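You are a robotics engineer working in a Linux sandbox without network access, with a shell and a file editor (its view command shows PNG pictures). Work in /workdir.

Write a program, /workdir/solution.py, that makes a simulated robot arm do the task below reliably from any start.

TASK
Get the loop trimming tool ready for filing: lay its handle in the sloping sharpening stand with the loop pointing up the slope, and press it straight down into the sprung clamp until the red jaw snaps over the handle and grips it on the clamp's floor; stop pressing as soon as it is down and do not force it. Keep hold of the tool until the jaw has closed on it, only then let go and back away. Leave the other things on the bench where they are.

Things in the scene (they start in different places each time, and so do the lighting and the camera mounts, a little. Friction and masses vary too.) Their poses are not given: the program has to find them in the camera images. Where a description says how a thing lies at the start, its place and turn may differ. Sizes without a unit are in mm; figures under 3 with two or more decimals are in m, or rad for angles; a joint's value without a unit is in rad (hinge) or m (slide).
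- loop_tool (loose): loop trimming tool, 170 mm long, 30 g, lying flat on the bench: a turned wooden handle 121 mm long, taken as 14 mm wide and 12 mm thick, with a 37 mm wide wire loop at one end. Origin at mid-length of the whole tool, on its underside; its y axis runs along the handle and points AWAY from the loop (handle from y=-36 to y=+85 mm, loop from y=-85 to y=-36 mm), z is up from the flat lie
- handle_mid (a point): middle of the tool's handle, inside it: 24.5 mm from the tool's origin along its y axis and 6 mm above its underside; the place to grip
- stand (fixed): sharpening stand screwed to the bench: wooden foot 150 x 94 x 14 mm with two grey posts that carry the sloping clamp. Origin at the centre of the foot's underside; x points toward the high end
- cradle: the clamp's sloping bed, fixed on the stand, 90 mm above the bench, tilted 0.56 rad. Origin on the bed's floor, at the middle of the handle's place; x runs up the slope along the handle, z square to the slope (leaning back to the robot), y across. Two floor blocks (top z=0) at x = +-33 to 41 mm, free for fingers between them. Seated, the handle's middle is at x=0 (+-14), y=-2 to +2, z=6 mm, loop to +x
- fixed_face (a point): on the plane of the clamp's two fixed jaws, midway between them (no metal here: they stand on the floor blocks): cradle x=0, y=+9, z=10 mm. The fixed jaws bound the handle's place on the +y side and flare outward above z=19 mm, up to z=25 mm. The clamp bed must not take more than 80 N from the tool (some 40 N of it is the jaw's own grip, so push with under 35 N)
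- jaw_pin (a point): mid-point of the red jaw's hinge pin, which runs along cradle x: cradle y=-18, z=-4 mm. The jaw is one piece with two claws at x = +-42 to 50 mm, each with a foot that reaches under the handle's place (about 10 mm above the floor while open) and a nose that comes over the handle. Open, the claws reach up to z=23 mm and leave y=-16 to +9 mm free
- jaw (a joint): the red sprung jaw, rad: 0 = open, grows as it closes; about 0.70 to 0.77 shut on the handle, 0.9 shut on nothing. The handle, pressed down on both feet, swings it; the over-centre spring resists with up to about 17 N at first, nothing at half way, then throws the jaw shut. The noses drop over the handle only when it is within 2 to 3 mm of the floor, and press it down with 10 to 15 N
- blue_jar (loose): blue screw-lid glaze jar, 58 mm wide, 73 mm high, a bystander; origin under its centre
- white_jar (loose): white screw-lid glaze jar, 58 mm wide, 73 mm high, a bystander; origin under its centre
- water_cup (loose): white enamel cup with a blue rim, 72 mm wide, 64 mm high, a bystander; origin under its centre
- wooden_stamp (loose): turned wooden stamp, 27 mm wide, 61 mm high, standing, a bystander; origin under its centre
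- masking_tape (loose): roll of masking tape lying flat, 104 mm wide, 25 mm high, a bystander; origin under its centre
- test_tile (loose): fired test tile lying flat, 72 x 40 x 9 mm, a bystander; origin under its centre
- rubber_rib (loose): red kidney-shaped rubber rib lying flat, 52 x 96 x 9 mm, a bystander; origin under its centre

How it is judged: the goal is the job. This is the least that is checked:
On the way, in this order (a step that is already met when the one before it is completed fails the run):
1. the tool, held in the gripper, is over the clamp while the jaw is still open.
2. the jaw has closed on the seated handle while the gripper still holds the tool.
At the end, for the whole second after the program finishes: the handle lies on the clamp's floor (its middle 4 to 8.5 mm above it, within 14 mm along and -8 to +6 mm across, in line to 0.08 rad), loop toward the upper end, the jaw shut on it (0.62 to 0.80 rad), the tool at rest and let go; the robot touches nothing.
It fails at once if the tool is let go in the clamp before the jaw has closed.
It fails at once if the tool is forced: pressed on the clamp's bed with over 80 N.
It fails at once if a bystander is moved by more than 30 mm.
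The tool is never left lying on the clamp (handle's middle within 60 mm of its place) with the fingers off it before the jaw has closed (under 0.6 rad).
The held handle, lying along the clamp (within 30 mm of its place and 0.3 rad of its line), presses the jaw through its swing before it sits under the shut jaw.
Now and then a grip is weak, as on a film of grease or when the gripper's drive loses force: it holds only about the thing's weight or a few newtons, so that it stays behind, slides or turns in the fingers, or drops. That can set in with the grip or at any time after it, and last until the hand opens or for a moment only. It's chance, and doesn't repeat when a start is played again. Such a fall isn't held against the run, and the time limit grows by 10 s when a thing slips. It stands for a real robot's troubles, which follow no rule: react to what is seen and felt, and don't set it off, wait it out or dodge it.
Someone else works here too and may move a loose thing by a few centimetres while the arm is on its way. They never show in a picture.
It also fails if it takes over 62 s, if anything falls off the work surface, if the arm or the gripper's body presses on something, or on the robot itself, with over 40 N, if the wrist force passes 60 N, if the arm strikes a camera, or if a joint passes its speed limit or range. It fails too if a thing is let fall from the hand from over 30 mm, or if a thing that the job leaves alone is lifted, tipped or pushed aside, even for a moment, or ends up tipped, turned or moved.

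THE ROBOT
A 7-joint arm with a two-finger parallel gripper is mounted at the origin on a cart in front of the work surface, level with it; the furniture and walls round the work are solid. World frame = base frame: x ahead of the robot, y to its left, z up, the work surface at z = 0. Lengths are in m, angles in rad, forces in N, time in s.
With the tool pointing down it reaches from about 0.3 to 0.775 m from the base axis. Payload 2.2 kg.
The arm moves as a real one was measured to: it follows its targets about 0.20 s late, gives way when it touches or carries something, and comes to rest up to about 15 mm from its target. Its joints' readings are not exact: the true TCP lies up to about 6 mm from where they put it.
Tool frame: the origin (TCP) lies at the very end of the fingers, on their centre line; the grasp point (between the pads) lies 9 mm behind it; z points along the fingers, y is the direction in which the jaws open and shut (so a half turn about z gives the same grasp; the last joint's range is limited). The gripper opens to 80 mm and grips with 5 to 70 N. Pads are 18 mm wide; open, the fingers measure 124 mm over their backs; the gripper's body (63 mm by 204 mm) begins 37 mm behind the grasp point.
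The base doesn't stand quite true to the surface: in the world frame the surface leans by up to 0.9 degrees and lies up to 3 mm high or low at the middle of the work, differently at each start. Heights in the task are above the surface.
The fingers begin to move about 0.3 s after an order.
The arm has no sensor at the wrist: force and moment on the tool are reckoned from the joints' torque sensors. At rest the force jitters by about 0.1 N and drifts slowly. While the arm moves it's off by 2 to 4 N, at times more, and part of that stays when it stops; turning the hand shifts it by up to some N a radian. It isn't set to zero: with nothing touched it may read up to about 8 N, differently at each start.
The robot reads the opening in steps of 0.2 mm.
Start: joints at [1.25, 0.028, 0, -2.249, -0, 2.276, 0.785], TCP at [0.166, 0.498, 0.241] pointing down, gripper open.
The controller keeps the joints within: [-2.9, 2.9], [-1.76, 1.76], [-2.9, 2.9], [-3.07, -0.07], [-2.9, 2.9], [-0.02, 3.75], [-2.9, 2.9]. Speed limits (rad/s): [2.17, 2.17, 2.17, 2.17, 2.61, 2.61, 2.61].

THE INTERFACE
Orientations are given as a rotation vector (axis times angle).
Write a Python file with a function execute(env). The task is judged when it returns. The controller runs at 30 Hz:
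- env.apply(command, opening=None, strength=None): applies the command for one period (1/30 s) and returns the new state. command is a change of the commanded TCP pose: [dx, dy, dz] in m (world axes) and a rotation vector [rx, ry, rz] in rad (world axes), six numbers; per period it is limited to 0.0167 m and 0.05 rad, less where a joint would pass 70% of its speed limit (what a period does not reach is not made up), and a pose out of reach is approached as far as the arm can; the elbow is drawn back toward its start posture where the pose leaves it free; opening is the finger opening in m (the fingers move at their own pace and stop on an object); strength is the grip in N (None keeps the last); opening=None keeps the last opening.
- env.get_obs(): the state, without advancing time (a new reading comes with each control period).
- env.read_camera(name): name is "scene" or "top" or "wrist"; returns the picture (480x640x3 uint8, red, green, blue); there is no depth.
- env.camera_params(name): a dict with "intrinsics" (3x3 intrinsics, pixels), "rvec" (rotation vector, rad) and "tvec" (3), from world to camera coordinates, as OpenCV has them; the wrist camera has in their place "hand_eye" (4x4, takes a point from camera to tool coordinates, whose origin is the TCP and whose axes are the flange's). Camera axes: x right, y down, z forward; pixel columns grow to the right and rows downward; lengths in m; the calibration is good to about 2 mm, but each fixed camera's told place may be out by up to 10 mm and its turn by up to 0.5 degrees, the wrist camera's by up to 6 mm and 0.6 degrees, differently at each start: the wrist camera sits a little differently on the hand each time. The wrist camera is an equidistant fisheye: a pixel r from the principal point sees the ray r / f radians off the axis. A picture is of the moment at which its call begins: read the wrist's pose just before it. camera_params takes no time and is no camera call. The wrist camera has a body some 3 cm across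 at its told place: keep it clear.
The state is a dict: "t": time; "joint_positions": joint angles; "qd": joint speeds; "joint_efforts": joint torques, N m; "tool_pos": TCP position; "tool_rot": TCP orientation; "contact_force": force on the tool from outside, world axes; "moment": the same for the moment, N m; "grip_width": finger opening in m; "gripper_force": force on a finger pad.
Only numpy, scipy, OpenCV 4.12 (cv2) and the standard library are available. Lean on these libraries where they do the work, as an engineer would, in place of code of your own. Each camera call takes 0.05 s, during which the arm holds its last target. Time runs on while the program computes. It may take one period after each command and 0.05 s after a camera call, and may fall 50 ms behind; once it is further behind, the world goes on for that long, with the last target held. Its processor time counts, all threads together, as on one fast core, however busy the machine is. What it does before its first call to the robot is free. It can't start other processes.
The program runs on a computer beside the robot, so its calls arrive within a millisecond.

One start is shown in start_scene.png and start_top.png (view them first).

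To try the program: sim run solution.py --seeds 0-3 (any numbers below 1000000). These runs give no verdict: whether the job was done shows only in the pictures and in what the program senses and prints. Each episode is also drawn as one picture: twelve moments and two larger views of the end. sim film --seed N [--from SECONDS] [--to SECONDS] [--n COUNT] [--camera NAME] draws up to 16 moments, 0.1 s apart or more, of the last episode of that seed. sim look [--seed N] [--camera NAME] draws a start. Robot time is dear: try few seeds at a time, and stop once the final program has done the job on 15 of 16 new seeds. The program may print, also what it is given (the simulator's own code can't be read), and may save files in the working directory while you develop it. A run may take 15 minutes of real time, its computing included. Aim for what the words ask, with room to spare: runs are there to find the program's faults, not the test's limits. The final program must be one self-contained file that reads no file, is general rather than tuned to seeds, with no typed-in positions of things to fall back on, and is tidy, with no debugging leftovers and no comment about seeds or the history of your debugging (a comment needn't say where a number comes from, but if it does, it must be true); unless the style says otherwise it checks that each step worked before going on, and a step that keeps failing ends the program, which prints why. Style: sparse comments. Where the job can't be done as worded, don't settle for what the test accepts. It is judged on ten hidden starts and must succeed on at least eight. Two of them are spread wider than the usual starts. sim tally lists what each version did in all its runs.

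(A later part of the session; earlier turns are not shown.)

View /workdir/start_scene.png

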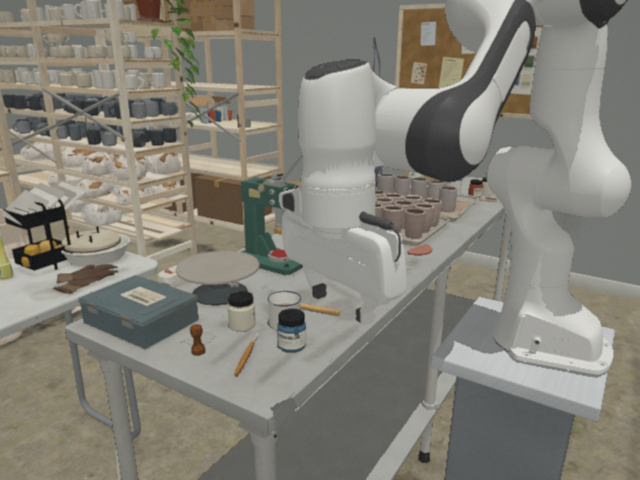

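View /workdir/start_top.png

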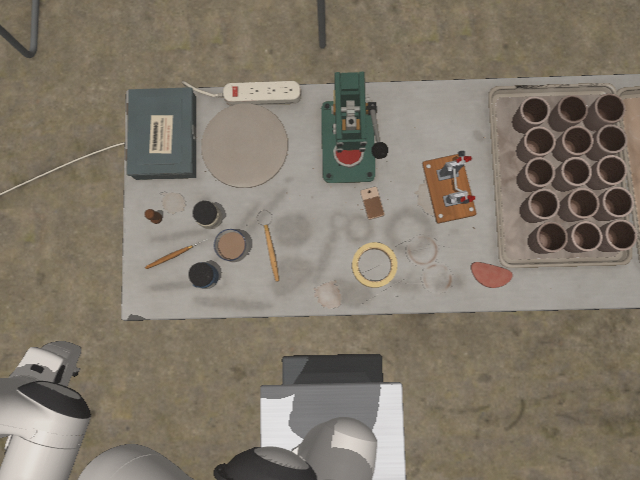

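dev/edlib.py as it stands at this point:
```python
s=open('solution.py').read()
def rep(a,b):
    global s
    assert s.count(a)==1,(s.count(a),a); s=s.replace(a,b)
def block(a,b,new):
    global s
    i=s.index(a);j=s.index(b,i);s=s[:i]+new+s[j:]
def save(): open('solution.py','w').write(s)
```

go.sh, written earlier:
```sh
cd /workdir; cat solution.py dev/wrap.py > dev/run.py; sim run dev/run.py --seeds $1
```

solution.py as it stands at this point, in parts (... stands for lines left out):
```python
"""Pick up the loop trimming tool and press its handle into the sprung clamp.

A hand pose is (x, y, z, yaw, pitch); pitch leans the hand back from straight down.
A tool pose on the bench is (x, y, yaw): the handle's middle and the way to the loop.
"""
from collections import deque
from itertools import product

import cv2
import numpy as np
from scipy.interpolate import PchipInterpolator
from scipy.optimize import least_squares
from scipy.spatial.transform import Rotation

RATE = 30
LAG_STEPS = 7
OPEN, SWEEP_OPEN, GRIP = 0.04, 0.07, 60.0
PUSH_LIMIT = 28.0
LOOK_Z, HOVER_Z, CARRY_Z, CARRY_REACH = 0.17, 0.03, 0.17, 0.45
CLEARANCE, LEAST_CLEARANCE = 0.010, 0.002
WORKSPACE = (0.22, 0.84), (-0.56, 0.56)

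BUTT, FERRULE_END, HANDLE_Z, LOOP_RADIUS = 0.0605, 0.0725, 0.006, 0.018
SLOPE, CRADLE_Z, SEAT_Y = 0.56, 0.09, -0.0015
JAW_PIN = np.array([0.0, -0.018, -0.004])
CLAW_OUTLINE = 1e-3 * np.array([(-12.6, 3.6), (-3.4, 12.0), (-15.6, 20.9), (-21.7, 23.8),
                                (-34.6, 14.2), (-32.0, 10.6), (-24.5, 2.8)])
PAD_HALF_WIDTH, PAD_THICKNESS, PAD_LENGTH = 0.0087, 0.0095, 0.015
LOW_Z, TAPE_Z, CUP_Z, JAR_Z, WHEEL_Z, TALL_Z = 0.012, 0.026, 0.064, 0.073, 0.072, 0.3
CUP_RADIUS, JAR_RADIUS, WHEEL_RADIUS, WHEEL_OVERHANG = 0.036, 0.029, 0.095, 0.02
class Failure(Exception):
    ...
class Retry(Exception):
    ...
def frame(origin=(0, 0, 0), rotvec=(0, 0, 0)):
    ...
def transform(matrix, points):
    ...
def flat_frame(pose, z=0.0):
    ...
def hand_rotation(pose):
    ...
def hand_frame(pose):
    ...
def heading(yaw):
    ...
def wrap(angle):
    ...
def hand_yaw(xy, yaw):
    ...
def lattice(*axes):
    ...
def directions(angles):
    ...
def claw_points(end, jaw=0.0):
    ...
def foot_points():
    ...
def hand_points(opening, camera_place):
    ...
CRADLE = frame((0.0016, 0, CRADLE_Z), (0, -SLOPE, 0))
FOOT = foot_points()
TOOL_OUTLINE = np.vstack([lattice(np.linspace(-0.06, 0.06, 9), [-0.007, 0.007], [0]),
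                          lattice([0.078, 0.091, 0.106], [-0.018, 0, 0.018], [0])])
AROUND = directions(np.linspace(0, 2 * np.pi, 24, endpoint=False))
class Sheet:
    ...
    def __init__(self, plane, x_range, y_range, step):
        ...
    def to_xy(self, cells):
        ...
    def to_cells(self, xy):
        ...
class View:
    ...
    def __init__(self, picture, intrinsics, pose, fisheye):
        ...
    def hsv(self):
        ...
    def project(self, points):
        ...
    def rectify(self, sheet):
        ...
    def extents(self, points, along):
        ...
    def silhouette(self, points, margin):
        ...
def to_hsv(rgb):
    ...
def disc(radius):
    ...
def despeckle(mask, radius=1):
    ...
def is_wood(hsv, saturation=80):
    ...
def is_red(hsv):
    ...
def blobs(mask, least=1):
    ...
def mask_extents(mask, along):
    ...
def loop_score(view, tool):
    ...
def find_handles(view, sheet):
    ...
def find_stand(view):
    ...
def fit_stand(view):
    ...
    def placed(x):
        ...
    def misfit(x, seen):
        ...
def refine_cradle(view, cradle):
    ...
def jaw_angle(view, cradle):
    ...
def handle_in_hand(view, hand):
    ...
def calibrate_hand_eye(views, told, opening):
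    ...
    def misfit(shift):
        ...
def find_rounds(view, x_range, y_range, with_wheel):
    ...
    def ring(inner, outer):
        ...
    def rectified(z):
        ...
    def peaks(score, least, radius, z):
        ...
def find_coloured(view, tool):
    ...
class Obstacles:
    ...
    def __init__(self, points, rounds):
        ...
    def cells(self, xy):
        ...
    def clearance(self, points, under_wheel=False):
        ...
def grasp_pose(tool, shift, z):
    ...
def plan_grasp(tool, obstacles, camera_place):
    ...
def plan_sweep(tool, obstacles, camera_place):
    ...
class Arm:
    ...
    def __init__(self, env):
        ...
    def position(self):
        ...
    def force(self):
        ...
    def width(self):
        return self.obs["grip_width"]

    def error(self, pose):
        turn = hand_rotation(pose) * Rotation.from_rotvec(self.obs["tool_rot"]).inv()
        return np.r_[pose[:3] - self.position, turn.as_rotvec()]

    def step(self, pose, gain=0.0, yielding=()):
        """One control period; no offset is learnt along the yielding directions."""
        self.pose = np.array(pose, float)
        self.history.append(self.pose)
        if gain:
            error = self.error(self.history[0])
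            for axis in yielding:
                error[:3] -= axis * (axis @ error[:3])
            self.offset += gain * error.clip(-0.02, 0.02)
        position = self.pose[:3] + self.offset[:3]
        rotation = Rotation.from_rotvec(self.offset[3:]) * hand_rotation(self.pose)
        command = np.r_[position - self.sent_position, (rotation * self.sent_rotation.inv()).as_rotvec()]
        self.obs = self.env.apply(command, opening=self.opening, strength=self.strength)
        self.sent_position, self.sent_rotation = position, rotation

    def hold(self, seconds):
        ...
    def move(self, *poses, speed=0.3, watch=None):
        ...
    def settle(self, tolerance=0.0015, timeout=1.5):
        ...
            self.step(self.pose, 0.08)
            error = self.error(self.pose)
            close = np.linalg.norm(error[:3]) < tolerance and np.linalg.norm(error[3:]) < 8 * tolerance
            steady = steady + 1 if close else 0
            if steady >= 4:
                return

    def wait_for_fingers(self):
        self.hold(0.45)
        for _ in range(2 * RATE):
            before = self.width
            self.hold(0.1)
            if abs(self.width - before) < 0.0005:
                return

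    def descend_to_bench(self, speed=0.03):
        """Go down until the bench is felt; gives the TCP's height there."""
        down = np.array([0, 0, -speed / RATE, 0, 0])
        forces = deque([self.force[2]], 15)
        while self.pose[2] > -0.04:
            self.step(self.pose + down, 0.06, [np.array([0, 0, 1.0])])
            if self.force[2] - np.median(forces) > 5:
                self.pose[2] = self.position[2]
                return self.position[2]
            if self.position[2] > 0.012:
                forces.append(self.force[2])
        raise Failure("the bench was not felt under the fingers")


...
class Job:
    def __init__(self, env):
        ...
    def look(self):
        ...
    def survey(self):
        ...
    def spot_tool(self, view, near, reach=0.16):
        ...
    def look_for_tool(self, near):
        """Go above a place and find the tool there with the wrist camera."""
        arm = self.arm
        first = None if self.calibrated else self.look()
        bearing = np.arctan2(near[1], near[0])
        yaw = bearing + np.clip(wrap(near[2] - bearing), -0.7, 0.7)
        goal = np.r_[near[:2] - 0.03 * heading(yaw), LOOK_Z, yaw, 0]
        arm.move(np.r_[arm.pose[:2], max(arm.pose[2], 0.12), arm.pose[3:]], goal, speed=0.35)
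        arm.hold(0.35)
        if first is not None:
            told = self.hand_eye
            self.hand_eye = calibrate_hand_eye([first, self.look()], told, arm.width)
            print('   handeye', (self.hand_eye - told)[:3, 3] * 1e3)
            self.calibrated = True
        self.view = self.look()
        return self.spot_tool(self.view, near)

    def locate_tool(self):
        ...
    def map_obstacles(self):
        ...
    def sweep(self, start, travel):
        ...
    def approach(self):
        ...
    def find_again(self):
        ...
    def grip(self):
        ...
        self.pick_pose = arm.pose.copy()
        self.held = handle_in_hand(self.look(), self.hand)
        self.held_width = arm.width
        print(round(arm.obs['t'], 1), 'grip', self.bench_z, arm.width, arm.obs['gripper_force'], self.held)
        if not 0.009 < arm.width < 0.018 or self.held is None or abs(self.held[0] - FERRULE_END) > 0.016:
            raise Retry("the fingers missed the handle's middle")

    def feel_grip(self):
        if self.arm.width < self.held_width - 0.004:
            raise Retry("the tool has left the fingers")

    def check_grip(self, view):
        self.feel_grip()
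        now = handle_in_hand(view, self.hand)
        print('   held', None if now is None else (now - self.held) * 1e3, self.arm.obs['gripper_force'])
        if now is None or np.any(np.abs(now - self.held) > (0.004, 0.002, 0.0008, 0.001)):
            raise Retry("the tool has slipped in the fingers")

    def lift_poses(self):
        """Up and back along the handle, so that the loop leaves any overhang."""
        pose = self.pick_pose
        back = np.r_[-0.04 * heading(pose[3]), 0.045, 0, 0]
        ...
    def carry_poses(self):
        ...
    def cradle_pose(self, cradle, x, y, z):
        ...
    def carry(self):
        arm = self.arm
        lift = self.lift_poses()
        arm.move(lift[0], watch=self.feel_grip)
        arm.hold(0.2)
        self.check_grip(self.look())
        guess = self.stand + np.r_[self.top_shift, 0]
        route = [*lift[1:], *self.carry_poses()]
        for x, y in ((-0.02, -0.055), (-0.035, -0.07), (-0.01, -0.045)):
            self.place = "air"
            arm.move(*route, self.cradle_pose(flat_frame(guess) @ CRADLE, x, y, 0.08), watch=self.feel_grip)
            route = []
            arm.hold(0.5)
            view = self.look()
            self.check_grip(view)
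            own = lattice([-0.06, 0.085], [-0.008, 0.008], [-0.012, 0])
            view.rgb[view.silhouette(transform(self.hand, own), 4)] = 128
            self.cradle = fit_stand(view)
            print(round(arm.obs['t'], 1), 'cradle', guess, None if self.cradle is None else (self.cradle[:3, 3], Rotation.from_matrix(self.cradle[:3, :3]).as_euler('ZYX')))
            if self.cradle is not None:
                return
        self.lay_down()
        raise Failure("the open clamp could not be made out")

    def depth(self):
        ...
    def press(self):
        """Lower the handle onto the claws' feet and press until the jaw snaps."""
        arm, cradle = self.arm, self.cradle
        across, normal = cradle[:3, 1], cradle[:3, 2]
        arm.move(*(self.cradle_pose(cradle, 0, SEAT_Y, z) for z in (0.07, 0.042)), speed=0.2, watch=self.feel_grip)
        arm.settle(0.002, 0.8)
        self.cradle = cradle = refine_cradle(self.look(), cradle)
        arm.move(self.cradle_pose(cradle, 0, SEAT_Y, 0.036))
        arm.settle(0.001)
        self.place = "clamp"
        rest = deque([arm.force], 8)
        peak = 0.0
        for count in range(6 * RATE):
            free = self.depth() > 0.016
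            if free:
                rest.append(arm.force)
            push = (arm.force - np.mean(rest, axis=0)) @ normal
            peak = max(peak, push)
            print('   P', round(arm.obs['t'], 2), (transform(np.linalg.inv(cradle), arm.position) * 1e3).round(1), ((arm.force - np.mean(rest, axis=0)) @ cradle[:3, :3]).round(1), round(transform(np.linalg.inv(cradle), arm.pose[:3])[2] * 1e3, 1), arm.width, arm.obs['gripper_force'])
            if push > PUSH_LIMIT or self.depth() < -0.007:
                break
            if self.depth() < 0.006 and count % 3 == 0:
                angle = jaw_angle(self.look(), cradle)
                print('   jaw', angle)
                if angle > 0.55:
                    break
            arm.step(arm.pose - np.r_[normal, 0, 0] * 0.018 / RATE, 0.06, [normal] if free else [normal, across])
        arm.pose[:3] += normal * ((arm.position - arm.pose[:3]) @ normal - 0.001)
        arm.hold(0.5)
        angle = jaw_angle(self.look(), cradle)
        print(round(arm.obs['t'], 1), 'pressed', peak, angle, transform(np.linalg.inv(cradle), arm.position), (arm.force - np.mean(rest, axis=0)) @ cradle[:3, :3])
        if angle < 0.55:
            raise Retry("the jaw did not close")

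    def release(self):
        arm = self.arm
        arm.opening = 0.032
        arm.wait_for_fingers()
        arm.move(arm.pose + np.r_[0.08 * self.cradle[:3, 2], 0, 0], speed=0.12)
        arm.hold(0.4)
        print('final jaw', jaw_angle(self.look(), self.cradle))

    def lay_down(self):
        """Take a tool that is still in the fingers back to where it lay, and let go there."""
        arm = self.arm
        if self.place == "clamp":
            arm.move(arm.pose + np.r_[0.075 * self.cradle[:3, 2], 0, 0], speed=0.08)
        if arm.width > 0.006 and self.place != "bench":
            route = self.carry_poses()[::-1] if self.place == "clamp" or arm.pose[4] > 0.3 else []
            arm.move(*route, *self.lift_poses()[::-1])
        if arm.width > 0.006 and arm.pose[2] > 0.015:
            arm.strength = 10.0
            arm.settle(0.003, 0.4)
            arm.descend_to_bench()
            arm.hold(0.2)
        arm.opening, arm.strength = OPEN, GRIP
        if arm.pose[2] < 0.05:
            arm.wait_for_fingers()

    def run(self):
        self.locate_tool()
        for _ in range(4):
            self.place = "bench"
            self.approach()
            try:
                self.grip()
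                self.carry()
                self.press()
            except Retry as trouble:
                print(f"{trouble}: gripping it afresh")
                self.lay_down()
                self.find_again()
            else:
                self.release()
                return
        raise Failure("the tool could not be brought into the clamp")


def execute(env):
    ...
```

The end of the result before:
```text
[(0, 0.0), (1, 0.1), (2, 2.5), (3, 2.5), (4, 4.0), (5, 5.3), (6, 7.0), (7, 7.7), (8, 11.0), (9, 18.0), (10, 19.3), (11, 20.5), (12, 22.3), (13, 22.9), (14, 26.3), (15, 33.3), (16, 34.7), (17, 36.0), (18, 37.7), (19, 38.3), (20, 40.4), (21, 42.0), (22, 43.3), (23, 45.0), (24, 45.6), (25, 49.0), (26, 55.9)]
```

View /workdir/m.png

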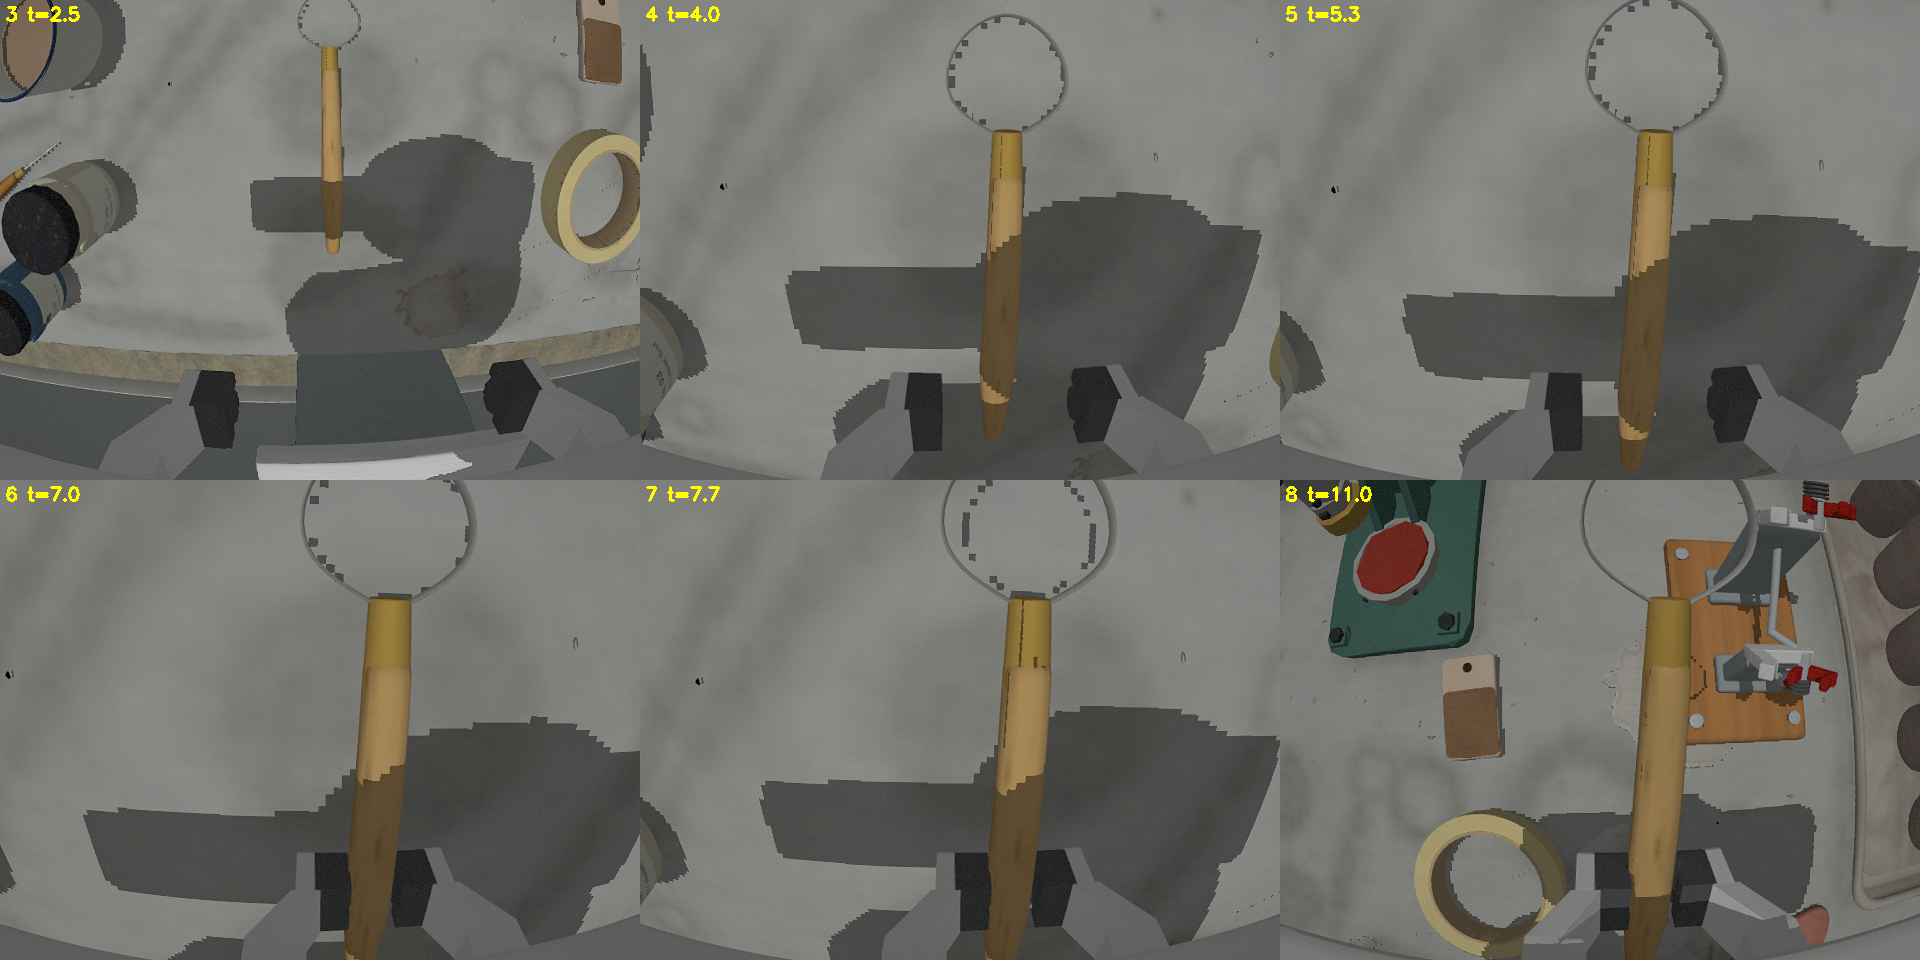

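```bash
cd /workdir; python3 -c "
import pickle,numpy as np
np.set_printoptions(precision=3,suppress=True,linewidth=170)
L=pickle.load(open('d/r86308.pkl','rb'))['log']
for l in L[::3]:
    if 5.3<l['t']<11.2 or 37.5<l['t']<39:print(round(l['t'],2),l['tool_pos']*1e3,l['qd'],l['contact_force'],round(l['gripper_force'],1),l['grip_width'])"
```

```text
5.43 [466.704  84.884  25.72 ] [-0.013  0.003  0.009 -0.016 -0.027  0.02  -0.   ] [ 6.926 -3.458 -5.128] 0.0 0.039928000000000005
5.53 [466.22   84.731  24.912] [-0.023  0.029  0.025 -0.009 -0.017  0.044  0.   ] [ 7.194 -3.696 -5.332] 0.0 0.039928000000000005
5.63 [465.72   84.699  23.11 ] [-0.032  0.059  0.032 -0.    -0.014  0.063  0.   ] [ 6.766 -3.165 -5.192] 0.0 0.039928000000000005
5.73 [465.076  84.511  20.419] [-0.034  0.077  0.034  0.    -0.011  0.074  0.   ] [ 7.891 -4.075 -4.684] 0.0 0.039928000000000005
5.83 [464.24   84.255  17.28 ] [-0.033  0.082  0.034 -0.    -0.012  0.079  0.01 ] [ 7.556 -2.623 -5.773] 0.0 0.039928000000000005
5.93 [463.399  83.993  14.081] [-0.032  0.08   0.034  0.001 -0.016  0.077  0.028] [ 8.259 -3.341 -5.824] 0.0 0.039928000000000005
6.03 [462.527  83.852  11.032] [-0.03   0.076  0.033  0.    -0.017  0.076  0.036] [ 8.24  -2.605 -5.764] 0.0 0.039928000000000005
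6.13 [461.73   83.859   8.15 ] [-0.03   0.073  0.033 -0.    -0.017  0.075  0.036] [ 7.955 -2.594 -6.641] 0.0 0.039928000000000005
6.23 [460.946  83.863   5.358] [-0.03   0.072  0.033  0.003 -0.018  0.07   0.035] [ 8.726 -3.193 -6.388] 0.0 0.039928000000000005
6.33 [461.296  83.915   5.068] [-0.036 -0.005  0.026  0.004 -0.02  -0.017  0.001] [ 3.835 -4.022  2.314] 3.9 0.039928000000000005
6.43 [461.406  83.921   5.168] [-0.005  0.002  0.003 -0.001 -0.04   0.003  0.039] [ 5.878 -3.047 -2.117] 2.1 0.039928000000000005
6.53 [461.397  83.928   5.166] [-0.009 -0.001  0.005  0.    -0.034 -0.     0.024] [ 4.989 -3.596 -0.285] 2.9 0.039928000000000005
6.63 [461.588  84.921   5.299] [-0.004 -0.001  0.025  0.014 -0.028  0.001  0.066] [ 8.504 -2.042 -6.001] 0.0 0.036704
6.73 [462.132  85.446   5.573] [-0.014 -0.001  0.005  0.008 -0.032 -0.     0.036] [ 8.891 -1.961 -6.183] 0.0 0.027528
6.83 [462.45   84.992   5.641] [-0.026 -0.     0.008  0.002 -0.031 -0.     0.021] [ 8.041 -1.824 -6.463] 0.0 0.017608000000000002
6.93 [462.638  84.532   5.689] [-0.026  0.     0.014  0.001 -0.029 -0.001  0.019] [ 8.116 -1.481 -5.808] 60.0 0.013888000000000001
7.03 [462.689  84.35    5.688] [-0.021  0.     0.015  0.001 -0.028  0.     0.02 ] [ 7.939 -1.834 -6.039] 60.0 0.013888000000000001
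7.18 [462.718  84.37    5.657] [-0.011  0.001  0.008  0.001 -0.018 -0.     0.014] [ 7.632 -1.523 -5.712] 60.0 0.013888000000000001
7.28 [463.039  84.382   5.79 ] [-0.004 -0.001 -0.     0.012 -0.035 -0.001  0.028] [ 8.168 -1.632 -6.752] 60.0 0.013888000000000001
7.38 [464.494  84.804   7.537] [-0.    -0.079 -0.     0.001 -0.052 -0.007  0.045] [ 8.059 -2.705 -7.399] 60.0 0.013888000000000001
7.48 [466.986  85.882  13.193] [-0.001 -0.183  0.     0.001 -0.054 -0.141  0.048] [ 9.449 -3.287 -7.548] 60.0 0.013888000000000001
7.58 [469.608  87.06   20.927] [-0.005 -0.181  0.001 -0.001 -0.035 -0.139  0.03 ] [10.043 -1.816 -6.391] 60.0 0.013888000000000001
7.73 [472.07   87.589  28.35 ] [-0.011 -0.061 -0.    -0.001 -0.023 -0.051  0.013] [10.119 -1.037 -6.62 ] 60.0 0.013888000000000001
7.83 [472.251  87.252  29.43 ] [-0.009 -0.007  0.    -0.014 -0.016  0.     0.008] [10.311 -1.131 -6.444] 60.0 0.013888000000000001
7.93 [470.301  86.624  28.673] [-0.    -0.021 -0.    -0.081 -0.02   0.001  0.019] [11.366 -1.151 -7.117] 60.0 0.013888000000000001
8.03 [464.151  85.546  27.468] [ 0.    -0.104  0.005 -0.209 -0.03  -0.     0.035] [10.611 -1.76  -6.079] 60.0 0.013888000000000001
8.13 [453.685  84.154  27.682] [-0.    -0.226  0.014 -0.335 -0.046  0.013  0.054] [ 9.778 -1.96  -6.37 ] 60.0 0.013888000000000001
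8.23 [442.406  82.965  31.182] [ 0.    -0.326  0.009 -0.334 -0.066  0.     0.065] [ 7.108 -3.564 -5.571] 60.0 0.013888000000000001
8.33 [436.97   82.617  40.02 ] [ 0.    -0.424  0.001 -0.216 -0.095 -0.123  0.079] [ 6.894 -4.484 -4.519] 60.0 0.013888000000000001
8.43 [435.993  83.728  55.819] [-0.    -0.607 -0.    -0.079 -0.127 -0.515  0.109] [ 6.735 -3.848 -6.337] 60.0 0.013888000000000001
8.53 [438.231  85.821  80.078] [-0.    -0.789 -0.004 -0.032 -0.156 -0.65   0.128] [ 9.285 -1.644 -7.609] 60.0 0.013888000000000001
8.63 [442.458  87.253 112.235] [-0.003 -0.993 -0.025 -0.173 -0.245 -0.399  0.18 ] [ 8.054 -3.24  -6.662] 60.0 0.013888000000000001
8.73 [444.043  86.042 145.068] [-0.067 -0.95  -0.021 -0.416 -0.251 -0.012  0.132] [10.898 -1.36  -2.851] 60.0 0.013888000000000001
8.83 [438.632  77.739 164.623] [-0.189 -0.675 -0.107 -0.618 -0.269  0.507  0.   ] [ 8.16  -0.507 -2.464] 60.0 0.013888000000000001
8.93 [432.561  58.603 170.492] [-0.326 -0.38  -0.3   -0.713 -0.295  0.988 -0.127] [ 7.173 -1.539 -2.859] 60.0 0.013888000000000001
9.03 [427.295  27.706 169.052] [-0.28  -0.158 -0.695 -0.668 -0.018  1.227 -0.745] [ 7.166 -3.4   -3.674] 60.0 0.013888000000000001
9.13 [422.135 -12.512 166.203] [ 0.062 -0.032 -1.192 -0.46  -0.     1.02  -1.031] [ 7.291 -3.099 -3.275] 60.0 0.013888000000000001
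9.23 [416.448 -50.129 164.616] [ 0.496 -0.025 -1.387 -0.238  0.118  0.654 -0.945] [ 6.363 -5.28  -2.726] 60.0 0.013888000000000001
9.33 [412.644 -76.4   165.046] [ 0.835 -0.068 -1.442 -0.086  0.097  0.386 -0.723] [ 8.21  -3.636 -2.214] 60.0 0.013888000000000001
9.43 [411.15  -94.672 166.466] [ 0.952 -0.104 -1.463 -0.001  0.023  0.215 -0.589] [ 6.791 -3.873 -2.811] 60.0 0.013888000000000001
9.53 [ 408.932 -111.622  166.654] [ 0.933 -0.137 -1.491  0.069  0.001  0.025 -0.604] [ 8.742 -3.799 -3.054] 60.0 0.013888000000000001
9.63 [ 408.311 -130.384  166.874] [ 1.027 -0.121 -1.523  0.199  0.052  0.    -0.582] [ 6.401 -3.962 -2.482] 60.0 0.013888000000000001
9.73 [ 411.772 -147.715  167.772] [ 1.218 -0.082 -1.523  0.29   0.161  0.    -0.509] [ 7.651 -5.646 -2.279] 60.0 0.013888000000000001
9.83 [ 418.514 -161.009  167.856] [ 1.386 -0.042 -1.514  0.347  0.214 -0.028 -0.401] [ 8.23  -4.675 -0.759] 60.0 0.013888000000000001
9.93 [ 427.436 -170.697  166.768] [ 1.484 -0.02  -1.509  0.388  0.205 -0.063 -0.292] [ 6.664 -5.121  0.449] 60.0 0.013888000000000001
10.03 [ 437.97  -178.641  165.355] [ 1.521 -0.025 -1.51   0.42   0.144 -0.078 -0.191] [ 5.517 -3.917 -2.18 ] 60.0 0.013888000000000001
10.13 [ 449.574 -186.403  164.042] [ 1.522 -0.052 -1.513  0.454  0.047 -0.096 -0.092] [ 8.956 -2.06  -1.   ] 60.0 0.013888000000000001
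10.23 [ 462.353 -194.766  163.047] [ 1.497 -0.105 -1.493  0.5   -0.    -0.12  -0.021] [ 7.997 -4.333 -2.224] 60.0 0.013888000000000001
10.33 [ 475.878 -203.214  162.262] [ 1.262 -0.157 -1.244  0.493 -0.    -0.139  0.002] [ 8.348 -4.066 -1.241] 60.0 0.013888000000000001
10.43 [ 488.085 -209.774  161.388] [ 0.875 -0.173 -0.854  0.397  0.    -0.122  0.001] [ 8.347 -3.684 -2.257] 60.0 0.013888000000000001
10.53 [ 496.798 -213.955  160.018] [ 0.477 -0.151 -0.474  0.251 -0.045 -0.076  0.   ] [ 7.509 -2.996 -2.237] 60.0 0.013888000000000001
10.63 [ 501.272 -216.059  158.442] [ 0.166 -0.104 -0.184  0.106 -0.064 -0.026  0.   ] [ 8.228 -3.349 -1.297] 60.0 0.013888000000000001
10.73 [ 502.522 -217.145  157.017] [ 0.023 -0.06  -0.055  0.03  -0.068 -0.002  0.   ] [ 7.832 -3.206 -1.107] 60.0 0.013888000000000001
10.83 [ 502.482 -217.917  156.064] [-0.    -0.03  -0.024  0.009 -0.058  0.     0.   ] [ 7.49  -3.083 -0.392] 60.0 0.013888000000000001
10.93 [ 502.42  -218.158  155.551] [-0.    -0.014 -0.009  0.005 -0.046 -0.001 -0.   ] [ 7.414 -2.816 -0.881] 60.0 0.013888000000000001
11.08 [ 502.656 -217.912  155.444] [ 0.    -0.004 -0.001  0.002 -0.029 -0.     0.001] [ 7.523 -2.935 -1.293] 60.0 0.013888000000000001
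11.18 [ 502.729 -217.727  155.453] [ 0.    -0.    -0.001 -0.    -0.017  0.     0.   ] [ 7.331 -2.991 -1.431] 60.0 0.013888000000000001
37.53 [474.938  86.626   5.511] [-0.     0.    -0.     0.001 -0.001 -0.     0.002] [ 8.146 -3.177 -4.002] 60.0 0.013888000000000001
37.63 [474.974  86.629   5.527] [-0.    -0.    -0.001 -0.001 -0.002  0.     0.001] [ 8.298 -3.362 -4.279] 60.0 0.013888000000000001
37.78 [474.982  86.65    5.518] [ 0.    -0.    -0.    -0.    -0.002  0.001  0.002] [ 8.134 -3.295 -4.392] 1.4 0.014384000000000001
37.88 [475.065  86.646   5.562] [-0.     0.001  0.     0.007 -0.003  0.001  0.002] [ 7.676 -3.294 -4.553] 1.2 0.014384000000000001
37.98 [476.232  86.869   6.403] [-0.    -0.034 -0.001  0.014 -0.006  0.001  0.002] [ 8.123 -3.323 -5.878] 1.2 0.014384000000000001
38.08 [478.601  87.295  10.471] [ 0.    -0.142 -0.002 -0.001 -0.008 -0.088  0.003] [ 7.313 -2.875 -6.223] 1.2 0.014384000000000001
38.18 [481.231  87.725  17.699] [ 0.    -0.183 -0.001  0.    -0.004 -0.142  0.002] [ 8.816 -5.036 -5.271] 0.9 0.013888000000000001
38.28 [483.482  88.16   24.365] [ 0.    -0.125  0.     0.002 -0.002 -0.097  0.002] [10.892 -4.396 -5.433] 0.0 0.001984
38.43 [484.808  88.503  28.64 ] [-0.    -0.017  0.    -0.    -0.002 -0.019  0.002] [10.733 -4.29  -4.559] 0.0 0.000496
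38.53 [484.646  88.463  28.67 ] [ 0.     0.002 -0.    -0.003 -0.002 -0.003  0.002] [10.47  -3.8   -4.885] 0.0 0.000496
38.63 [484.415  88.436  28.56 ] [ 0.     0.001 -0.    -0.003 -0.002 -0.     0.002] [10.199 -3.779 -5.319] 0.0 0.000496
38.73 [484.289  88.43   28.503] [-0.     0.001  0.    -0.    -0.002 -0.001  0.002] [10.367 -3.707 -5.192] 0.0 0.0066960000000000006
38.83 [484.311  88.43   28.525] [ 0.     0.    -0.    -0.    -0.003  0.     0.002] [10.436 -3.924 -5.202] 0.0 0.016120000000000002
38.93 [484.282  88.418  28.503] [ 0.    -0.001  0.    -0.    -0.003 -0.     0.003] [10.402 -3.787 -5.428] 0.0 0.02604
```

```bash
cd /workdir; cat > dev/ed3.py <<'E'
from edlib import *
rep("LAG_STEPS = 7","LAG_STEPS = 8\nJOINT_SPEEDS = np.array([2.17] * 4 + [2.61] * 3)")
block("    def step(self","    def wait_for_fingers",'''    def step(self, pose, gain=0.0, yielding=(), slack=0.0):
        """One control period; learns nothing along the yielding directions or within the slack."""
        self.pose = np.array(pose, float)
        self.history.append(self.pose)
        if gain:
            error = self.error(self.history[0])
            for axis in yielding:
                error[:3] -= axis * (axis @ error[:3])
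            band = slack * np.array([1, 1, 1, 4, 4, 4])
            self.offset += gain * (error - error.clip(-band, band))
        position = self.pose[:3] + self.offset[:3]
        rotation = Rotation.from_rotvec(self.offset[3:]) * hand_rotation(self.pose)
        command = np.r_[position - self.sent_position, (rotation * self.sent_rotation.inv()).as_rotvec()]
        self.obs = self.env.apply(command, opening=self.opening, strength=self.strength)
        self.sent_position, self.sent_rotation = position, rotation

    def hold(self, seconds):
        for _ in range(round(seconds * RATE)):
            self.step(self.pose)

    def move(self, *poses, speed=0.3, watch=None):
        """A smooth move through the poses, slowed where a joint nears the controller's speed cap."""
        path = np.array([self.pose, *poses])
        legs = np.diff(path, axis=0)
        times = np.maximum(np.linalg.norm(legs[:, :3], axis=1) / speed, np.linalg.norm(legs[:, 3:], axis=1) / 0.85)
        knots = np.r_[0, np.cumsum(times + 1e-3)]
        curve = PchipInterpolator(knots / knots[-1], path)
        stride = 1 / ((knots[-1] * 1.15 + 0.25) * RATE)
        phase, pace = 0.0, 1.0
        while phase < 1:
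            load = np.max(np.abs(self.obs["qd"]) / JOINT_SPEEDS)
            pace += 0.3 * (np.interp(load, (0.35, 0.65), (1, 0.3)) - pace)
            phase = min(1.0, phase + stride * pace)
            self.step(curve(phase * phase * (3 - 2 * phase)), 0.1, slack=0.015)
            if watch:
                watch()

    def settle(self, tolerance=0.0015, timeout=1.5):
        """Close in on the pose; keeps on past the timeout while the arm is far from it."""
        self.hold(0.2)
        steady = 0
        for count in range(4 * RATE):
            self.step(self.pose, 0.08)
            error = self.error(self.pose)
            miss = max(np.linalg.norm(error[:3]), np.linalg.norm(error[3:]) / 8)
            steady = steady + 1 if miss < tolerance else 0
            if steady >= 4 or (count > timeout * RATE and miss < 0.005):
                return
        raise Failure("the arm does not reach its target")

''')
rep("        arm.hold(0.35)\n","        arm.settle(0.012)\n")
rep("""            self.place = "air"
""","")
rep("""            self.place = "bench"
""","""            self.trail = []
""")
rep("""        self.place = "clamp"
""","")
rep("            arm.hold(0.5)\n            view = self.look()","            arm.settle(0.005, 0.5)\n            arm.hold(0.2)\n            view = self.look()")
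rep('''    def feel_grip(self):
        if self.arm.width < self.held_width - 0.004:
            raise Retry("the tool has left the fingers")
''','''    def feel_grip(self):
        """Checks the grip and leaves a trail of poses to retreat along."""
        arm = self.arm
        if not self.trail or np.linalg.norm((arm.pose - self.trail[-1])[:3]) > 0.02:
            self.trail.append(arm.pose)
        if arm.width < self.held_width - 0.004:
            raise Retry("the tool has left the fingers")
        if arm.obs["gripper_force"] < 0.3 * GRIP:
            raise Retry("the grip has gone weak")
''')
block("    def lay_down","    def run",'''    def lay_down(self):
        """Take a tool that is still in the fingers back to where it lay, and let go there."""
        arm = self.arm

        def check_held():
            if arm.width < 0.006 and arm.pose[2] > 0.12:
                raise Retry

        if self.cradle is not None and self.depth() < 0.06 and arm.pose[4] > SLOPE / 2:
            arm.move(arm.pose + np.r_[(0.07 - self.depth()) * self.cradle[:3, 2], 0, 0], speed=0.08)
            self.trail = [pose for pose in self.trail if pose[4] < SLOPE / 2 or pose[2] > arm.pose[2]]
        lifted = self.trail[:0:-1]
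        with suppress(Retry):
            if lifted and (arm.width > 0.006 or arm.pose[2] > 0.12):
                arm.move(*lifted, speed=0.25, watch=check_held)
            if arm.width > 0.006 and arm.position[2] > self.bench_z + 0.004:
                arm.strength = 10.0
                arm.settle(0.003, 0.3)
                arm.descend_to_bench()
        arm.opening, arm.strength = OPEN, GRIP
        if arm.width > 0.006:
            arm.wait_for_fingers()

''')
rep("from itertools","from contextlib import suppress\nfrom itertools")
rep("self.step(self.pose + down, 0.06,","self.step(self.pose + down, 0.08,")
rep("if self.position[2] > 0.012:","if self.position[2] > 0.015:")
save()
E
PYTHONPATH=dev python3 dev/ed3.py; bash dev/go.sh 0
```

```text
seed 0: ran (39.58 s, 0.07 s of it while the program computed)
  peaks (forces smoothed over 0.04 s; joint_speed as a share of its limit): {'wrist_N': 51.42, 'joint_speed': 0.67}
  printed:
       handeye [ 3.6508 -2.7967  3.408 ]
       len 0.13747401567919287 0.014155259317378092
       spot [(0.17, array([0.4706, 0.0861, 0.0603])), (0.01, array([ 0.4826,  0.0868, -3.0813]))]
       obst [[0.385, 0.304, 0.029, 0.073], [0.447, 0.254, 0.029, 0.073], [0.559, 0.276, 0.036, 0.064]] [[0.0046, -0.0239], [-0.0054, -0.0059], [-0.0074, 0.0101], [0.0006, 0.0016]]
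    2.4 plan [0.4706 0.0861 0.0603] 0.041544195264577866 0.0 False
       len 0.14167764861089327 0.014707570333917678
       spot [(0.27, array([0.4652, 0.0852, 0.0652])), (0.02, array([ 0.4772,  0.086 , -3.0764]))]
       len 0.14347843003291155 0.014902656516475508
       spot [(0.26, array([0.4639, 0.0854, 0.0654])), (0.05, array([ 0.4758,  0.0862, -3.0762]))]
    7.0 grip 0.005085125697393843 0.013888000000000001 59.99135613441467 [ 0.078  -0.0009  0.0131  0.0099]
       held [ 0.     -0.0074 -0.026  -0.0278] 59.989378452301025
    the grip has gone weak: gripping it afresh
       len 0.1347559494149504 0.013882537479306959
       spot [(0.28, array([0.4713, 0.085 , 0.0768])), (0.01, array([ 0.4833,  0.086 , -3.0648]))]
       obst [[0.385, 0.303, 0.029, 0.073], [0.447, 0.253, 0.029, 0.073], [0.559, 0.275, 0.036, 0.064]] [[0.0053, -0.025], [-0.0047, -0.007], [-0.0067, 0.009], [0.0006, 0.0016]]
    19.6 plan [0.4713 0.085  0.0768] 0.04146158725291652 0.0 False
       len 0.13660593057506515 0.014141786243148793
       spot [(0.26, array([0.4683, 0.0855, 0.081 ])), (0.01, array([ 0.4803,  0.0865, -3.0606]))]
       len 0.13684715811457987 0.014196262728715974
       spot [(0.26, array([0.4674, 0.0858, 0.0807])), (0.03, array([ 0.4794,  0.0867, -3.0609]))]
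    23.8 grip 0.005056731002304714 0.013888000000000001 59.99575138092041 [ 0.0718 -0.0007  0.0129  0.01  ]
       held [ 0.      0.0209 -0.0417  0.0278] 59.995683431625366
       held [ 0.     -0.0189 -0.0677 -0.0278] 59.99541521072388
       fit [0.2291 0.3685 0.3203] [ -0.6148   1.9154   2.45   -19.7513  -6.4057  36.6074]
    29.0 cradle [ 0.612  -0.3037  0.    ] (array([ 0.6204, -0.3043,  0.0924]), array([ 0.0492, -0.5659, -0.0235]))
       refine [ 2.1884 -0.5986] [ 0.1  0.5  0.3 -0.3 -0.9 -0.3  0.4  0.7  0. ]
       P 31.31 [ 0.9 -1.2 36.3] [0. 0. 0.] 36.0 0.013888000000000001 59.995819330215454
       P 31.34 [ 1.  -1.3 36.2] [-0.2 -0.1  0.2] 35.4 0.013888000000000001 59.99558508396149
       P 31.38 [ 1.  -1.4 36.1] [-0.2 -0.1  0. ] 34.8 0.013888000000000001 59.9958336353302
       P 31.41 [ 1.  -1.5 36.1] [0.1 0.1 0.1] 34.2 0.013888000000000001 59.99584078788757
       P 31.44 [ 1.  -1.6 36. ] [ 0.  -0.   0.1] 33.6 0.013888000000000001 59.995518922805786
       P 31.48 [ 1.  -1.7 35.9] [-0.1 -0.   0.1] 33.0 0.013888000000000001 59.9955815076828
       P 31.51 [ 0.9 -1.8 35.7] [-0.2  0.1  0.3] 32.4 0.013888000000000001 59.99551177024841
       P 31.54 [ 0.9 -1.9 35.5] [-0.1  0.   0.3] 31.8 0.013888000000000001 59.99580681324005
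       P 31.57 [ 0.8 -2.  35.1] [-0.3 -0.2  0.3] 31.2 0.013888000000000001 59.99608755111694
       P 31.61 [ 0.8 -2.  34.7] [-0.2 -0.   0.3] 30.6 0.013888000000000001 59.99592125415802
       P 31.64 [ 0.7 -2.  34.3] [-0.3 -0.2  0.6] 30.0 0.013888000000000001 59.99602675437927
       P 31.68 [ 0.7 -2.  33.7] [-0.1 -0.1 -0.1] 29.4 0.013888000000000001 59.996082186698914
       P 31.71 [ 0.6 -1.9 33.2] [ 0.   0.2 -0.1] 28.8 0.013888000000000001 59.995858669281006
       P 31.74 [ 0.5 -1.8 32.6] [ 0.1 -0.   0.3] 28.2 0.013888000000000001 59.99583184719086
       P 31.77 [ 0.5 -1.8 31.9] [-0.1  0.1  0.1] 27.6 0.013888000000000001 59.99582827091217
       P 31.81 [ 0.5 -1.6 31.3] [ 0.  -0.   0.5] 27.0 0.013888000000000001 59.99552607536316
       P 31.84 [ 0.5 -1.5 30.6] [ 0.3  0.  -0. ] 26.4 0.013888000000000001 59.9954491853714
       P 31.88 [ 0.5 -1.5 30. ] [ 0.3 -0.  -0.3] 25.8 0.013888000000000001 59.99576389789581
       P 31.91 [ 0.5 -1.4 29.4] [ 0.5 -0.3 -0.5] 25.2 0.013888000000000001 59.99568521976471
       P 31.94 [ 0.5 -1.4 28.8] [ 0.3  0.  -0.5] 24.6 0.013888000000000001 59.995792508125305
       P 31.98 [ 0.6 -1.3 28.1] [ 0.1 -0.1 -0.3] 24.0 0.013888000000000001 59.995994567871094
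       P 32.01 [ 0.5 -1.3 27.5] [ 0.1  0.3 -0. ] 23.4 0.013888000000000001 59.995189905166626
       P 32.04 [ 0.5 -1.3 26.9] [ 0.2  0.4 -0.1] 22.8 0.013888000000000001 59.99562084674835
       P 32.08 [ 0.6 -1.3 26.3] [0.2 0.  0.1] 22.2 0.013888000000000001 59.995524287223816
       P 32.11 [ 0.6 -1.3 25.7] [-0.1  0.1  0.1] 21.6 0.013888000000000001 59.99613583087921
       P 32.14 [ 0.6 -1.2 25.1] [-0.2 -0.2  0.3] 21.0 0.013888000000000001 59.99538481235504
       P 32.17 [ 0.6 -1.3 24.5] [-0.2 -0.4  0.4] 20.4 0.013888000000000001 59.99531865119934
       P 32.21 [ 0.6 -1.3 23.9] [-0.4  0.   0.3] 19.8 0.013888000000000001 59.99575316905975
       P 32.24 [ 0.7 -1.4 23.3] [-0.6  0.1  0.1] 19.2 0.013888000000000001 59.99559044837952
       P 32.27 [ 0.7 -1.4 22.7] [-0.1  0.   0.2] 18.6 0.013888000000000001 59.99543488025665
       P 32.31 [ 0.7 -1.4 22.1] [-0.1  0.4 -0. ] 18.0 0.013888000000000001 59.995946288108826
       P 32.34 [ 0.7 -1.4 21.5] [-0.4  0.5  0.3] 17.4 0.013888000000000001 59.9953955411911
       P 32.38 [ 0.7 -1.5 20.9] [-0.1  0.4  0.6] 16.8 0.013888000000000001 59.995468854904175
       P 32.41 [ 0.7 -1.5 20.3] [-0.   1.  -0.2] 16.2 0.013888000000000001 59.9957138299942
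       P 32.44 [ 0.7 -1.5 19.7] [-0.3  0.2 -0.3] 15.6 0.013888000000000001 59.99586582183838
       P 32.48 [ 0.7 -1.5 19.2] [-0.6 -0.1 -0.3] 15.0 0.013888000000000001 59.9957674741745
       P 32.51 [ 0.8 -1.5 18.5] [-0.7 -0.  -0.4] 14.4 0.013888000000000001 59.99575316905975
       P 32.54 [ 0.8 -1.5 18. ] [-1.1  0.4  4.4] 13.8 0.013888000000000001 59.99796509742737
       P 32.58 [ 0.9 -1.6 17.8] [-1.4  0.1  4.8] 13.2 0.013888000000000001 59.998210072517395
       P 32.61 [ 1.  -1.8 17.9] [-0.7 -0.3  3.5] 12.6 0.013888000000000001 59.998412132263184
       P 32.64 [ 1.1 -2.1 17.9] [-0.2 -0.6  2.6] 12.0 0.013888000000000001 59.997936487197876
       P 32.67 [ 1.2 -2.3 17.9] [-0.1 -0.4  1.9] 11.4 0.013888000000000001 59.99816536903381
       P 32.71 [ 1.3 -2.5 17.9] [-0.2  0.2  2.1] 10.8 0.013888000000000001 59.99857485294342
       P 32.74 [ 1.3 -2.7 17.8] [-0.1  0.6  2.6] 10.2 0.013888000000000001 59.998944997787476
       P 32.77 [ 1.4 -2.8 17.7] [-0.2  0.3  3.1] 9.6 0.013888000000000001 59.99888777732849
       P 32.81 [ 1.5 -2.9 17.7] [-0.5  0.5  3.1] 9.0 0.013888000000000001 59.99986231327057
       P 32.84 [ 1.6 -3.  17.6] [-0.8  0.6  3.2] 8.4 0.013888000000000001 59.99912202358246
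       P 32.88 [ 1.6 -3.2 17.6] [-0.9  0.4  3.3] 7.8 0.013888000000000001 59.9998676776886
       P 32.91 [ 1.6 -3.2 17.6] [-0.9  0.4  3.1] 7.2 0.013888000000000001 60.0008350610733
       P 32.94 [ 1.7 -3.4 17.6] [-0.8  0.3  3. ] 6.6 0.013888000000000001 60.00091373920441
       P 32.98 [ 1.7 -3.4 17.5] [-0.5  0.3  3. ] 6.0 0.013888000000000001 60.0010621547699
       P 33.01 [ 1.8 -3.5 17.5] [-0.5  0.4  2.8] 5.4 0.013888000000000001 60.00144839286804
       P 33.04 [ 1.8 -3.6 17.5] [-0.4  0.5  2.6] 4.8 0.013888000000000001 60.00227451324463
       P 33.08 [ 1.9 -3.6 17.4] [-0.1  0.4  2.6] 4.2 0.013888000000000001 60.00256955623627
       P 33.11 [ 1.9 -3.7 17.4] [-0.2  0.4  2.6] 3.6 0.013888000000000001 60.00237822532654
       P 33.14 [ 1.9 -3.8 17.4] [-0.2  0.3  2.1] 3.0 0.013888000000000001 60.00317931175232
       P 33.17 [ 1.9 -3.9 17.3] [-0.3  0.5  2.5] 2.4 0.013888000000000001 60.003642439842224
       P 33.21 [ 1.9 -3.8 17.3] [-0.4  0.6  2.7] 1.8 0.013888000000000001 60.004268288612366
       P 33.24 [ 1.9 -3.9 17.3] [-0.4  0.4  2.6] 1.2 0.013888000000000001 60.00438094139099
       P 33.27 [ 1.9 -3.8 17.3] [-0.3  0.4  2.4] 0.6 0.013888000000000001 60.00541627407074
       P 33.31 [ 1.9 -3.9 17.3] [-0.3  0.5  2.4] -0.0 0.013888000000000001 60.00516057014465
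       P 33.34 [ 1.9 -3.9 17.2] [-0.3  0.4  2.4] -0.6 0.013888000000000001 60.005841851234436
       P 33.38 [ 1.9 -3.9 17.2] [0.1 0.3 1.9] -1.2 0.013888000000000001 60.00508010387421
       P 33.41 [ 2.  -4.  17.2] [0.1 0.1 1.4] -1.8 0.013888000000000001 60.00553250312805
       P 33.44 [ 2.  -4.  17.1] [ 0.2 -0.   1.1] -2.4 0.013888000000000001 60.0063818693161
       P 33.48 [ 2.  -4.1 17.1] [-0.1  0.2  1. ] -3.0 0.013888000000000001 60.00723481178284
       P 33.51 [ 2.1 -4.1 17. ] [-0.2  0.2  0.4] -3.6 0.013888000000000001 60.00577211380005
       P 33.54 [ 2.1 -4.  16.9] [-0.3  0.1 -0.2] -4.2 0.013888000000000001 60.00674664974213
       P 33.58 [ 2.1 -3.9 16.8] [-0.2  0.2 -0.5] -4.8 0.013888000000000001 60.00811278820038
       P 33.61 [ 2.1 -3.8 16.6] [ 0.2 -0.2 -1. ] -5.4 0.013888000000000001 60.00697374343872
       P 33.64 [ 2.2 -3.5 16.4] [ 0.2  0.  -1.7] -6.0 0.013888000000000001 60.00727415084839
       P 33.67 [ 2.2 -3.2 16.1] [ 0.5 -0.2 -2.5] -6.6 0.013888000000000001 60.006916522979736
       P 33.71 [ 2.2 -2.8 15.8] [ 0.7 -0.5 -3.5] -7.2 0.013888000000000001 60.00720798969269
       P 33.74 [ 2.2 -2.4 15.3] [ 0.3 -0.1 -4.4] -7.8 0.013888000000000001 60.00692903995514
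       P 33.77 [ 2.3 -2.  14.8] [ 0.9 -0.1 -5.3] -8.4 0.013888000000000001 60.00567018985748
       P 33.81 [ 2.2 -1.4 14. ] [ 1.4 -0.3 -6.4] -9.0 0.013888000000000001 60.0052285194397
       P 33.84 [ 2.3 -0.8 13. ] [ 2.4 -1.1 -8.8] -9.6 0.013888000000000001 60.002458691596985
       P 33.88 [ 2.3 -0.1 11.7] [  3.1  -1.6 -10.7] -10.2 0.013888000000000001 60.000786781311035
       P 33.91 [ 2.3  0.6 10.1] [  3.7  -3.2 -13.7] -10.8 0.013888000000000001 59.99846398830414
       P 33.94 [2.3 1.3 8.1] [  3.5  -3.8 -17.9] -11.4 0.013888000000000001 59.99608755111694
       P 33.98 [2.3 1.4 7. ] [-2.4  2.5  6. ] -12.0 0.013888000000000001 60.0178724527359
       P 34.01 [2.3 1.3 7.1] [-1.5  0.4  1.7] -12.6 0.013888000000000001 60.00129282474518
       P 34.04 [2.4 1.3 7.1] [-1.4  0.5  1.9] -13.2 0.013888000000000001 60.001260638237
       P 34.08 [2.3 1.3 7.1] [-1.5  0.6  1.8] -13.8 0.013888000000000001 60.00126600265503
       P 34.11 [2.4 1.3 7.1] [-1.5  0.8  2. ] -14.4 0.013888000000000001 60.00125169754028
       P 34.14 [2.4 1.3 7.1] [-1.3  0.6  1.9] -15.0 0.013888000000000001 60.001323223114014
       P 34.17 [2.4 1.3 7.1] [-1.1  0.9  2.1] -15.6 0.013888000000000001 60.00112295150757
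       P 34.21 [2.3 1.3 7.1] [-1.1  0.9  2. ] -16.2 0.013888000000000001 60.0010621547699
       P 34.24 [2.3 1.3 7.1] [-1.  1.  2.] -16.8 0.013888000000000001 60.00091552734375
       P 34.27 [2.3 1.2 7.1] [-1.   1.   2.4] -17.4 0.013888000000000001 60.00174880027771
       P 34.31 [2.3 1.3 7.1] [-1.4  1.5  3.7] -18.0 0.013888000000000001 60.002135038375854
       P 34.34 [2.3 1.3 7.1] [-1.4  1.8  4.7] -18.6 0.013888000000000001 60.003286600112915
       P 34.38 [2.3 1.3 7. ] [-1.8  2.   5.6] -19.2 0.013888000000000001 60.00418424606323
       P 34.41 [2.3 1.3 7.1] [-1.9  2.3  6.5] -19.8 0.013888000000000001 60.00464916229248
       P 34.44 [2.3 1.3 7. ] [-2.3  2.4  7.5] -20.4 0.013888000000000001 60.00574707984924
       P 34.48 [2.3 1.3 7. ] [-2.5  2.8  8.6] -21.0 0.013888000000000001 60.00651240348816
       P 34.51 [2.3 1.3 7. ] [-2.7  2.8  9.7] -21.6 0.013888000000000001 60.007415413856506
       P 34.54 [2.2 1.3 7. ] [-2.9  3.4 10.8] -22.2 0.013888000000000001 60.00849723815918
       P 34.58 [2.3 1.3 7. ] [-3.1  3.4 11.5] -22.8 0.013888000000000001 60.009366273880005
       P 34.61 [2.3 1.3 7. ] [-3.4  3.9 12.6] -23.4 0.013888000000000001 60.0101763010025
       P 34.64 [2.3 1.2 7. ] [-3.5  4.  13.5] -24.0 0.013888000000000001 60.01126706600189
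       P 34.67 [2.3 1.3 7. ] [-3.8  4.5 14.7] -24.6 0.013888000000000001 60.01206815242767
       P 34.71 [2.3 1.2 7. ] [-4.   4.7 15.6] -25.2 0.013888000000000001 60.01324117183685
       P 34.74 [2.3 1.3 7. ] [-4.1  5.1 16.5] -25.8 0.013888000000000001 60.01368463039398
       P 34.77 [2.3 1.3 6.9] [-4.1  5.2 17. ] -26.4 0.013888000000000001 60.01442313194275
       P 34.81 [2.3 1.3 6.9] [-4.3  5.2 17.5] -27.0 0.013888000000000001 60.01480042934418
       P 34.84 [2.2 1.3 6.9] [-4.6  5.4 18.1] -27.6 0.013888000000000001 60.01591980457306
       P 34.88 [2.2 1.3 6.9] [-4.6  5.8 18.9] -28.2 0.013888000000000001 60.01640260219574
       P 34.91 [2.2 1.3 6.9] [-4.8  5.8 19.3] -28.8 0.013888000000000001 60.01741111278534
       P 34.94 [2.2 1.3 6.9] [-5.   6.  19.6] -29.4 0.013888000000000001 60.01863777637482
       P 34.98 [2.2 1.3 6.9] [-5.   6.1 20.3] -30.0 0.013888000000000001 60.01964807510376
       P 35.01 [2.2 1.3 6.9] [-5.3  6.3 20.8] -30.6 0.013888000000000001 60.02113938331604
       P 35.04 [2.2 1.3 6.9] [-5.3  6.8 21.6] -31.2 0.013888000000000001 60.02264142036438
       P 35.08 [2.2 1.3 6.9] [-5.6  6.7 22.1] -31.8 0.013888000000000001 60.02394139766693
       P 35.11 [2.2 1.3 6.9] [-5.6  7.  22.4] -32.4 0.013888000000000001 60.02485156059265
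       P 35.14 [2.2 1.3 6.9] [-5.8  7.2 22.9] -33.0 0.013888000000000001 60.02571702003479
       P 35.17 [2.2 1.3 6.9] [-6.   7.1 23.6] -33.6 0.013888000000000001 60.026283860206604
       P 35.21 [2.2 1.3 6.9] [-6.2  7.5 24.2] -34.2 0.013888000000000001 60.027233362197876
       P 35.24 [2.2 1.3 6.8] [-6.2  7.4 24.8] -34.8 0.013888000000000001 60.02759277820587
       P 35.27 [2.2 1.3 6.8] [-6.6  7.7 25.3] -35.4 0.013888000000000001 60.02838492393494
       P 35.31 [2.2 1.2 6.8] [-5.6  7.2 24.5] -36.0 0.013888000000000001 60.023460388183594
       P 35.34 [2.2 1.1 6.8] [-6.9  8.2 27.4] -36.6 0.013888000000000001 60.026895403862
       P 35.38 [2.3 1.1 6.8] [-6.   7.1 25.3] -37.2 0.013888000000000001 60.02387344837189
       P 35.41 [2.3 1.1 6.8] [-6.9  8.1 27.9] -37.8 0.013888000000000001 60.025790333747864
       P 35.44 [2.3 1.1 6.8] [-7.1  8.  27.9] -38.4 0.013888000000000001 60.02597451210022
       P 35.48 [2.3 1.1 6.8] [-7.3  8.2 28.1] -39.0 0.013888000000000001 60.026859641075134
    36.0 pressed 28.14903951150969 0.5750000000000001 [0.0024 0.0009 0.007 ] [-3.0511  5.1299 14.632 ]
    final jaw 0.55
    Done: the jaw is shut on the handle.
    log 86308 [ 0.0815 -0.0141 -0.0921]
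seed 0 drawn, picture: /workdir/pics/film_4_0.png
1 run
```

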